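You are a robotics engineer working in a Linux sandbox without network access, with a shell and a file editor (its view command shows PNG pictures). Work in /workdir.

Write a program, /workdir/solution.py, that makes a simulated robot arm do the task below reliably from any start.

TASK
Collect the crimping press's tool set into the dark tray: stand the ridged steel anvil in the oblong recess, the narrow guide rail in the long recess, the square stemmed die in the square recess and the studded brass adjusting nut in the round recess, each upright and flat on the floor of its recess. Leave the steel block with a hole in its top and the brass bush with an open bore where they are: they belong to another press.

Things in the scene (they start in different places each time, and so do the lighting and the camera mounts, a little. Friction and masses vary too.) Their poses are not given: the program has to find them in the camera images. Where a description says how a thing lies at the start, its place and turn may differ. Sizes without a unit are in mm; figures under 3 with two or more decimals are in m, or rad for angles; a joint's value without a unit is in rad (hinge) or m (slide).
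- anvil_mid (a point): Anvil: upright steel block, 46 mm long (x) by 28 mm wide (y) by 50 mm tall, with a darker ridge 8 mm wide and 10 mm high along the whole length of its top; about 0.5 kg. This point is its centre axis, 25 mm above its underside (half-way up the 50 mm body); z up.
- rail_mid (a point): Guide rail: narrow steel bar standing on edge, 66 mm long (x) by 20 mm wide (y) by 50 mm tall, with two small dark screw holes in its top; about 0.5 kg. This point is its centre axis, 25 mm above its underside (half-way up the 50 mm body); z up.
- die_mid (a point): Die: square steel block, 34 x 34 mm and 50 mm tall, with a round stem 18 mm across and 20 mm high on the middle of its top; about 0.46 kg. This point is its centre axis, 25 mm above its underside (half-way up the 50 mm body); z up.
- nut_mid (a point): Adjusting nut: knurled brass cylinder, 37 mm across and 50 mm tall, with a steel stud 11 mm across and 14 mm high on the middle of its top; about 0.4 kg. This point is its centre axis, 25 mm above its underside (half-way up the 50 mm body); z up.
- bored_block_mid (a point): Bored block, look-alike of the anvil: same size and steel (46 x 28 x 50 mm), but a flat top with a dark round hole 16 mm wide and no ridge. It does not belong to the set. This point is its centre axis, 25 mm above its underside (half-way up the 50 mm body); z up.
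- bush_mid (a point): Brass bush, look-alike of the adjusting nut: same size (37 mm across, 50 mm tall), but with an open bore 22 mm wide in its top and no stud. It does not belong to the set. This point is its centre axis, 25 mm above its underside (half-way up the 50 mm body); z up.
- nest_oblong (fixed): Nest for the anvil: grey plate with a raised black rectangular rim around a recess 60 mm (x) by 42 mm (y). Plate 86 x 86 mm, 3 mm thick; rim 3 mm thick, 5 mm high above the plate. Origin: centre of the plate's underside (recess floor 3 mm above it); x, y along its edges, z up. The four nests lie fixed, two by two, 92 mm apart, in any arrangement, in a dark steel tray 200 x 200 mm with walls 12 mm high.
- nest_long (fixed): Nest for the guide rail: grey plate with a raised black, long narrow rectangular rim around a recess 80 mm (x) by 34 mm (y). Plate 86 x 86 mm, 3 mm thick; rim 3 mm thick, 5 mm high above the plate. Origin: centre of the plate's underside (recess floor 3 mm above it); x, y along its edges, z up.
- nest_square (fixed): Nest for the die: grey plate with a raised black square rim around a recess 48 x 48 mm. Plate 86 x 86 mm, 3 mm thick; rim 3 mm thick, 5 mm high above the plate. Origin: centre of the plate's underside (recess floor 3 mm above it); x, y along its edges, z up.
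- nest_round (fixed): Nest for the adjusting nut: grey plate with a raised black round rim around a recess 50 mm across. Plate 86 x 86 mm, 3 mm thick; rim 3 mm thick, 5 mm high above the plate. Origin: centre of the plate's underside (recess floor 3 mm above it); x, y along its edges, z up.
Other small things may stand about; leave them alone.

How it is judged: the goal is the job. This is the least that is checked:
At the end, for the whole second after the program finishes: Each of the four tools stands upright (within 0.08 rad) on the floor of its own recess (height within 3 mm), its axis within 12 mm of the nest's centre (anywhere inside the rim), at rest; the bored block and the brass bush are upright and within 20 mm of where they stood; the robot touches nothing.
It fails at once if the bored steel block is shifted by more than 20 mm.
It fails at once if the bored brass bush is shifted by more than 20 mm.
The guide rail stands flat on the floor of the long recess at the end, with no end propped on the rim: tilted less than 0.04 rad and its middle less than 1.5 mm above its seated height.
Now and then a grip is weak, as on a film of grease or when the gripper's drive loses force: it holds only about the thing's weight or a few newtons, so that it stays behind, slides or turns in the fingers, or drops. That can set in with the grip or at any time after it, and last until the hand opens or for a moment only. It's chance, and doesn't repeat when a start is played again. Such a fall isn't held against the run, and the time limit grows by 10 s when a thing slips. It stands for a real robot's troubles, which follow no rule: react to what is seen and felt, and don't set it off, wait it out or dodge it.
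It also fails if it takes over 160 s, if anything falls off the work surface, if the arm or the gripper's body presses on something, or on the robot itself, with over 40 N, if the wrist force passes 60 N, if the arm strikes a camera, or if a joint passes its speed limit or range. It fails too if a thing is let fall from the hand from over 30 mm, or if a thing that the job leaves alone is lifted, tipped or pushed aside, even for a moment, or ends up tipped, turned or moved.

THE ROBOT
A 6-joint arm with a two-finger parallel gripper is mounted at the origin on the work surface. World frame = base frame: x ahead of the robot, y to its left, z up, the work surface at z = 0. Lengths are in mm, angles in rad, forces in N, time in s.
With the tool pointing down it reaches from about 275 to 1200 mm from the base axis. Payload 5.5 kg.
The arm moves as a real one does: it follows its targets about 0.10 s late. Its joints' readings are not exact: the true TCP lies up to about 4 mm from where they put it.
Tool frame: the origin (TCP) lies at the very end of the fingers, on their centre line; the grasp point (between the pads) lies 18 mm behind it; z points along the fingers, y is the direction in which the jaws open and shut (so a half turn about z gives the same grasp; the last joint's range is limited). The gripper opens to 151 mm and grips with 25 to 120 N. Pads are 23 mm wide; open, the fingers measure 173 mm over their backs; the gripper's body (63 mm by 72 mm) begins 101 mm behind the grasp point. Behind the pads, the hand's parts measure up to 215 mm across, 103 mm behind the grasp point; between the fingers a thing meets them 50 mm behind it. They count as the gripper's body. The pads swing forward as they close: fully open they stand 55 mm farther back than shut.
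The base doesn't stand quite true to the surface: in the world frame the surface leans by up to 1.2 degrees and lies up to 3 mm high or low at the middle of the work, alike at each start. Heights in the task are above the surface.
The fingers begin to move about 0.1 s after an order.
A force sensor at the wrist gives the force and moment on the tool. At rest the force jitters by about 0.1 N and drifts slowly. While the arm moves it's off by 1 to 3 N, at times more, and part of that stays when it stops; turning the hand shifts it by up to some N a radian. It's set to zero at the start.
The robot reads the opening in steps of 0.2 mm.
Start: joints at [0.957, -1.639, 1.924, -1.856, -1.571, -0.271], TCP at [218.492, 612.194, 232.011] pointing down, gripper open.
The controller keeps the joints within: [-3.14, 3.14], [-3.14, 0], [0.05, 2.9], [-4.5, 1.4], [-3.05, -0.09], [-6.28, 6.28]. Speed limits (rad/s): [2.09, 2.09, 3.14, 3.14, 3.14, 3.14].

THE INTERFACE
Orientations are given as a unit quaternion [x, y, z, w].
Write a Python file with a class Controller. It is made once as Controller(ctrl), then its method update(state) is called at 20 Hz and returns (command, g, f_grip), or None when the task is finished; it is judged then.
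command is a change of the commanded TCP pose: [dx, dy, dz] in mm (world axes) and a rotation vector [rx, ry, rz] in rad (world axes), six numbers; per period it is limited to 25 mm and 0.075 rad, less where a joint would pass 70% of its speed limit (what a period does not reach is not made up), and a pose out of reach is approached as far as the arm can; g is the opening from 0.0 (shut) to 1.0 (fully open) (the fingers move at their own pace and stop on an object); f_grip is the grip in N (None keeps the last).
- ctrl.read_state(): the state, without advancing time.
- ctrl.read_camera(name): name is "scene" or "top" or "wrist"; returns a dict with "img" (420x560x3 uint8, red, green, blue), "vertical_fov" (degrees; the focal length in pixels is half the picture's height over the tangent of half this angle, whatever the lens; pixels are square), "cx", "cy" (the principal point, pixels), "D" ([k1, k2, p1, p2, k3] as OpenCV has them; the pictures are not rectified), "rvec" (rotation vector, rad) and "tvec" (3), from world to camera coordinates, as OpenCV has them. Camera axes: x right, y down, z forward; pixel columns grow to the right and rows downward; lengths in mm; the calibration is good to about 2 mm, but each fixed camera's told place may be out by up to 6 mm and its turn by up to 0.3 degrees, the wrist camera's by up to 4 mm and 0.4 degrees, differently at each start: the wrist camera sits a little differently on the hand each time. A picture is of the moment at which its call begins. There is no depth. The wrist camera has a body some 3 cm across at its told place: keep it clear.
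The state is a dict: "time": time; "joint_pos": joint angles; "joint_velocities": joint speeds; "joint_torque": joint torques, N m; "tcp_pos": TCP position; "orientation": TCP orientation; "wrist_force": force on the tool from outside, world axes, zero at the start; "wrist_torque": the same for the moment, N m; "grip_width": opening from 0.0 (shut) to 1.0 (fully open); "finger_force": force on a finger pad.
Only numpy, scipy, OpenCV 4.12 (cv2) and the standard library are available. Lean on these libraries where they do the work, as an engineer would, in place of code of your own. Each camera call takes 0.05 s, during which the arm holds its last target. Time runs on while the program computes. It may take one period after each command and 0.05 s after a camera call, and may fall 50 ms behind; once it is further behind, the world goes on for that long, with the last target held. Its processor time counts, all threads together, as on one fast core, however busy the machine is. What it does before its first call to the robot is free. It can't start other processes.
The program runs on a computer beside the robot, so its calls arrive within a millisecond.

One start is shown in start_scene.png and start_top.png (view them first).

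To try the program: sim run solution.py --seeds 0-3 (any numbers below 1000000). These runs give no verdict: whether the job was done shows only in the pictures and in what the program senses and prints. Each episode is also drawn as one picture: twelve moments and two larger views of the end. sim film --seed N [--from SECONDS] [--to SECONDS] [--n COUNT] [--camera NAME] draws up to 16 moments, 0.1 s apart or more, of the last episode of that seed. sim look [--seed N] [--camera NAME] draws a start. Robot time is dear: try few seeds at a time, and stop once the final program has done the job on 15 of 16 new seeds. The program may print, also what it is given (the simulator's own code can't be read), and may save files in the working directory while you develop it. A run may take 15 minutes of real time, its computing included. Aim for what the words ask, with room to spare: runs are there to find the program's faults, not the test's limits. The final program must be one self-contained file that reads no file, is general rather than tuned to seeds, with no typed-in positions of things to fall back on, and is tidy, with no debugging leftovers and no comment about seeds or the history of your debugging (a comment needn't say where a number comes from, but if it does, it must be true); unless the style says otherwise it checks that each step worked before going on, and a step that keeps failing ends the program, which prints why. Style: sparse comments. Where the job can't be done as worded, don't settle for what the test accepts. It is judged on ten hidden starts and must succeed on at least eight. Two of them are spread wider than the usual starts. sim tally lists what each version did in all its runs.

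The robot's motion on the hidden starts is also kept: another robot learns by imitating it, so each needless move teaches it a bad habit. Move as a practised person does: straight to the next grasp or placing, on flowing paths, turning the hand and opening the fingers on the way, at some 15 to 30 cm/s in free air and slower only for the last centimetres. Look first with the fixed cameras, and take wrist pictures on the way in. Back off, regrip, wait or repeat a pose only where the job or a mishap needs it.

View /workdir/start_scene.png

View /workdir/start_top.png

```bash
cd /workdir; ls -la; sim --help; sim run --help; sim look --help; nproc; python3 -V
```

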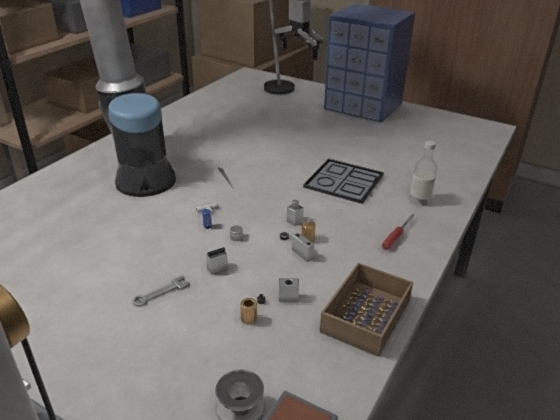

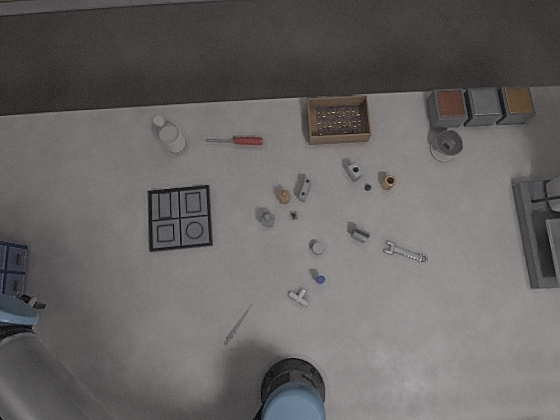

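```text
total 624
drwxr-xr-x  3 agent agent   4096 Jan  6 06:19 .
drwxr-xr-x 23 root  root    4096 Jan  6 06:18 ..
drwxr-xr-x  2 agent agent   4096 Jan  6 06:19 pics
-rw-r--r--  1 agent agent 313319 Jan  1  1970 start_scene.png
-rw-r--r--  1 agent agent 308485 Jan  1  1970 start_top.png
usage: sim [-h] {run,look,film,tally} ...

positional arguments:
  {run,look,film,tally}

options:
  -h, --help            show this help message and exit
usage: sim run [-h] [--seeds SEEDS] [--film] program

positional arguments:
  program

options:
  -h, --help     show this help message and exit
  --seeds SEEDS
  --film
usage: sim look [-h] [--seed SEED] [--camera CAMERA]

options:
  -h, --help       show this help message and exit
  --seed SEED
  --camera CAMERA
4
Python 3.13.15
```

```bash
cd /workdir; ls -la . pics; sim tally; time sim look --seed 1; sim look --seed 1 --camera wrist; ls pics
mkdir -p dev data
cat > dev/grab.py <<'E'
import numpy as np, pickle, os, cv2
class Controller:
    def __init__(s, ctrl):
        s.c=ctrl
    def update(s, st):
        d={n:[s.c.read_camera(n) for _ in range(3)] for n in ("top","scene","wrist")}
        d['st']=st
        k=len([f for f in os.listdir('/workdir/data') if f.startswith('s')])
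        pickle.dump(d,open(f'/workdir/data/s{k}.pkl','wb'))
        print(k, st)
        for n in ("top","scene","wrist"):
            print(n,{a:b for a,b in d[n][0].items() if a!='img'})
        return None
E
time sim run dev/grab.py --seeds 0-1; ls data pics
```

```text
.:
total 624
drwxr-xr-x  3 agent agent   4096 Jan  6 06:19 .
drwxr-xr-x 23 root  root    4096 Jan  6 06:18 ..
drwxr-xr-x  2 agent agent   4096 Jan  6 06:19 pics
-rw-r--r--  1 agent agent 313319 Jan  1  1970 start_scene.png
-rw-r--r--  1 agent agent 308485 Jan  1  1970 start_top.png

pics:
total 8
drwxr-xr-x 2 agent agent 4096 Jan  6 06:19 .
drwxr-xr-x 3 agent agent 4096 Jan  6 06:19 ..
no runs yet
picture: /workdir/pics/look_1.png
picture: /workdir/pics/look_2.png
look_1.png
look_2.png
seed 0: ran (1.75 s)
  peaks (forces smoothed over 0.04 s; joint_speed as a share of its limit): {'wrist_N': 0.03, 'joint_speed': 0.0}
  printed:
    1 {'time': 0.0, 'joint_pos': array([ 0.95698366, -1.63870891,  1.92423139, -1.85629383, -1.57080051,
           -0.27104269]), 'joint_velocities': array([ 0.0002667 , -0.00023345, -0.00067993, -0.00065442, -0.00088106,
            0.00016466]), 'joint_torque': array([-2.03798796e-01, -4.07981813e+01, -4.70745119e+01, -4.49914644e+00,
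           -4.55976317e-02,  2.61037844e-03]), 'tcp_pos': array([218.49046831, 612.17400791, 231.99475022]), 'orientation': array([ 8.17342406e-01,  5.76152229e-01, -1.10535597e-05,  6.16989820e-06]), 'wrist_force': array([0., 0., 0.]), 'wrist_torque': array([-6.94845687e-05, -9.77670080e-04,  5.91402799e-04]), 'finger_force': 0.0, 'grip_width': 1.0004310344827587}
    top {'vertical_fov': 58.887946267033385, 'cx': 287.1279534765817, 'cy': 211.27472257536803, 'D': array([-0.03351725,  0.        ,  0.        ,  0.        ,  0.        ]), 'rvec': array([ 2.07485456, -2.13021843,  0.21380787]), 'tvec': array([   3.62530351,  525.14468456, 1081.67698972])}
    scene {'vertical_fov': 42.702575313423, 'cx': 285.3806318432618, 'cy': 216.54657523420678, 'D': array([-0.03923195,  0.        ,  0.        ,  0.        ,  0.        ]), 'rvec': array([ 2.11630663,  0.55297483, -0.28750668]), 'tvec': array([-451.91628425,  -99.39103484, 1722.52621484])}
    wrist {'vertical_fov': 50.98887562098963, 'cx': 283.55786826678286, 'cy': 206.12675448074646, 'D': array([-0.10086649,  0.        ,  0.        ,  0.        ,  0.        ]), 'rvec': array([-2.77607587,  0.48128075,  0.08132465]), 'tvec': array([ 11.59641111, 549.34073522, 667.8025599 ])}
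seed 1: ran (1.87 s, 0.12 s of it while the program computed)
  peaks (forces smoothed over 0.04 s; joint_speed as a share of its limit): {'wrist_N': 0.03, 'joint_speed': 0.0}
  printed:
    0 {'time': 0.0, 'joint_pos': array([ 0.9570036 , -1.63869063,  1.92420357, -1.85631369, -1.57079488,
           -0.27098994]), 'joint_velocities': array([-0.00028037,  0.0001522 , -0.00056325, -0.00035809,  0.00064128,
            0.00085494]), 'joint_torque': array([-2.02436125e-01, -4.08064213e+01, -4.70714018e+01, -4.49821324e+00,
           -3.86537663e-02,  5.94854840e-03]), 'tcp_pos': array([218.49050639, 612.19965888, 232.00426176]), 'orientation': array([ 8.17351858e-01,  5.76138820e-01,  1.83769713e-06, -1.42469099e-06]), 'wrist_force': array([0., 0., 0.]), 'wrist_torque': array([0.01133175, 0.00755407, 0.00426993]), 'finger_force': 0.0, 'grip_width': 1.0004310344827587}
    top {'vertical_fov': 58.887946267033385, 'cx': 287.1279534765817, 'cy': 211.27472257536803, 'D': array([-0.03351725,  0.        ,  0.        ,  0.        ,  0.        ]), 'rvec': array([ 2.05178839, -2.13921958,  0.21521897]), 'tvec': array([  26.51714106,  520.57557559, 1102.0254564 ])}
    scene {'vertical_fov': 42.702575313423, 'cx': 285.3806318432618, 'cy': 216.54657523420678, 'D': array([-0.03923195,  0.        ,  0.        ,  0.        ,  0.        ]), 'rvec': array([ 2.08830879,  0.54487458, -0.28379958]), 'tvec': array([-456.47569308,  -95.33489622, 1716.68357804])}
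    wrist {'vertical_fov': 50.98887562098963, 'cx': 283.55786826678286, 'cy': 206.12675448074646, 'D': array([-0.10086649,  0.        ,  0.        ,  0.        ,  0.        ]), 'rvec': array([-2.77607595,  0.48128086,  0.0813248 ]), 'tvec': array([ 11.59696039, 549.34167626, 667.79913656])}
2 run
data:
s0.pkl
s1.pkl

pics:
look_1.png
look_2.png

real	0m41.556s
user	0m0.064s
sys	0m0.055s

real	0m49.729s
user	0m0.034s
sys	0m0.026s
```

View /workdir/pics/look_1.png

View /workdir/pics/look_2.png

```bash
cd /workdir; ls . pics data; python3 -c "
import pickle,cv2,numpy as np
from scipy.spatial.transform import Rotation as R
np.set_printoptions(precision=3,suppress=True)
for k in (0,1):
  d=pickle.load(open(f'data/s{k}.pkl','rb'))
  for n in ('top','scene','wrist'):
    c=d[n][0];Rm=cv2.Rodrigues(c['rvec'])[0];C=-Rm.T@c['tvec'];print(n,C,Rm[2], (d[n][0]['img'].astype(float)-d[n][1]['img']).std()/1.414)
  T=R.from_quat(d['st']['orientation']).as_matrix()
  print(T.T@(C-d['st']['tcp_pos']));print(T.T@Rm.T);print(T)
"
```

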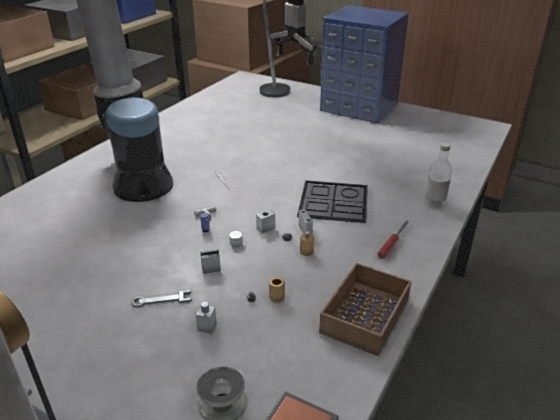

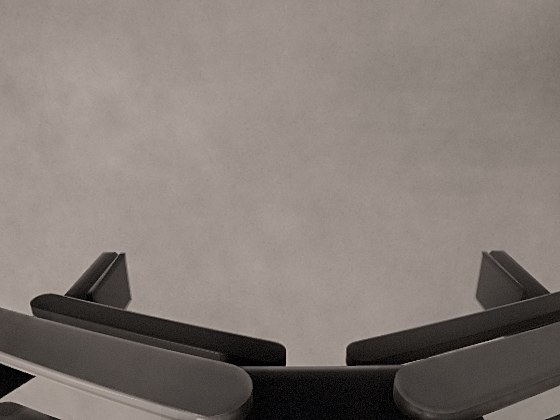

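```text
.:
data
dev
pics
start_scene.png
start_top.png

data:
s0.pkl
s1.pkl

pics:
look_1.png
look_2.png
top [ 265.02   -10.373 1189.882] [ 0.221  0.013 -0.975] 2.470012682726324
scene [ 1115.32  -1089.661   856.248] [-0.402  0.737 -0.543] 2.1010360888377773
wrist [237.197 695.961 455.238] [-0.11  -0.303 -0.947] 2.277528468083001
[  85.177  -10.536 -223.234]
[[-0.001 -0.947 -0.322]
 [ 1.    -0.    -0.001]
 [ 0.001 -0.322  0.947]]
[[ 0.336  0.942  0.   ]
 [ 0.942 -0.336  0.   ]
 [ 0.    -0.    -1.   ]]
top [ 282.418  -20.678 1168.601] [ 0.213  0.009 -0.977] 2.457183669737829
scene [ 1112.725 -1068.735   894.904] [-0.401  0.72  -0.566] 2.045200305013378
wrist [237.198 695.961 455.242] [-0.11  -0.303 -0.947] 2.278373253747014
[  85.195  -10.542 -223.249]
[[-0.001 -0.947 -0.322]
 [ 1.    -0.    -0.001]
 [ 0.001 -0.322  0.947]]
[[ 0.336  0.942 -0.   ]
 [ 0.942 -0.336 -0.   ]
 [-0.    -0.    -1.   ]]
```

```bash
cd /workdir; mv data/s0.pkl data/t; mv data/s1.pkl data/s0.pkl; mv data/t data/s1.pkl
cat > dev/grab.py <<'E'
import numpy as np, pickle, os, cv2
class Controller:
    def __init__(s, ctrl):
        s.c=ctrl
    def update(s, st):
        d={n:[s.c.read_camera(n) for _ in range(2)] for n in ("top","scene")}
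        d['wrist']=[s.c.read_camera('wrist')]
        d['st']=st
        k="%d"%abs(d['top'][0]['tvec'][0]*1e4)
        pickle.dump(d,open(f'/workdir/data/g{k}.pkl','wb'))
        print('ID',k)
        return None
E
time sim run dev/grab.py --seeds 2-11 > out.txt; awk '/^seed/{s=$2; sub(":","",s)} /ID/{print "mv data/g"$2".pkl data/s"s".pkl"}' out.txt | sh; ls data pics
python3 -c "
import pickle,cv2,numpy as np
for n,(a,b,c,e) in dict(top=(80,340,100,480),scene=(130,390,110,490)).items():
  I=[pickle.load(open(f'data/s{k}.pkl','rb'))[n][0]['img'][a:b,c:e,::-1] for k in range(12)]
  M=np.vstack([np.hstack(I[i*3:i*3+3]) for i in range(4)])
  cv2.imwrite(f'pics/all_{n}.png',cv2.resize(M,None,fx=1.6,fy=1.6,interpolation=cv2.INTER_CUBIC))
"
```

View /workdir/pics/all_top.png

View /workdir/pics/all_scene.png

```text
data:
s0.pkl
s1.pkl
s10.pkl
s11.pkl
s2.pkl
s3.pkl
s4.pkl
s5.pkl
s6.pkl
s7.pkl
s8.pkl
s9.pkl

pics:
look_1.png
look_2.png

real	0m37.402s
user	0m0.060s
sys	0m0.023s
```

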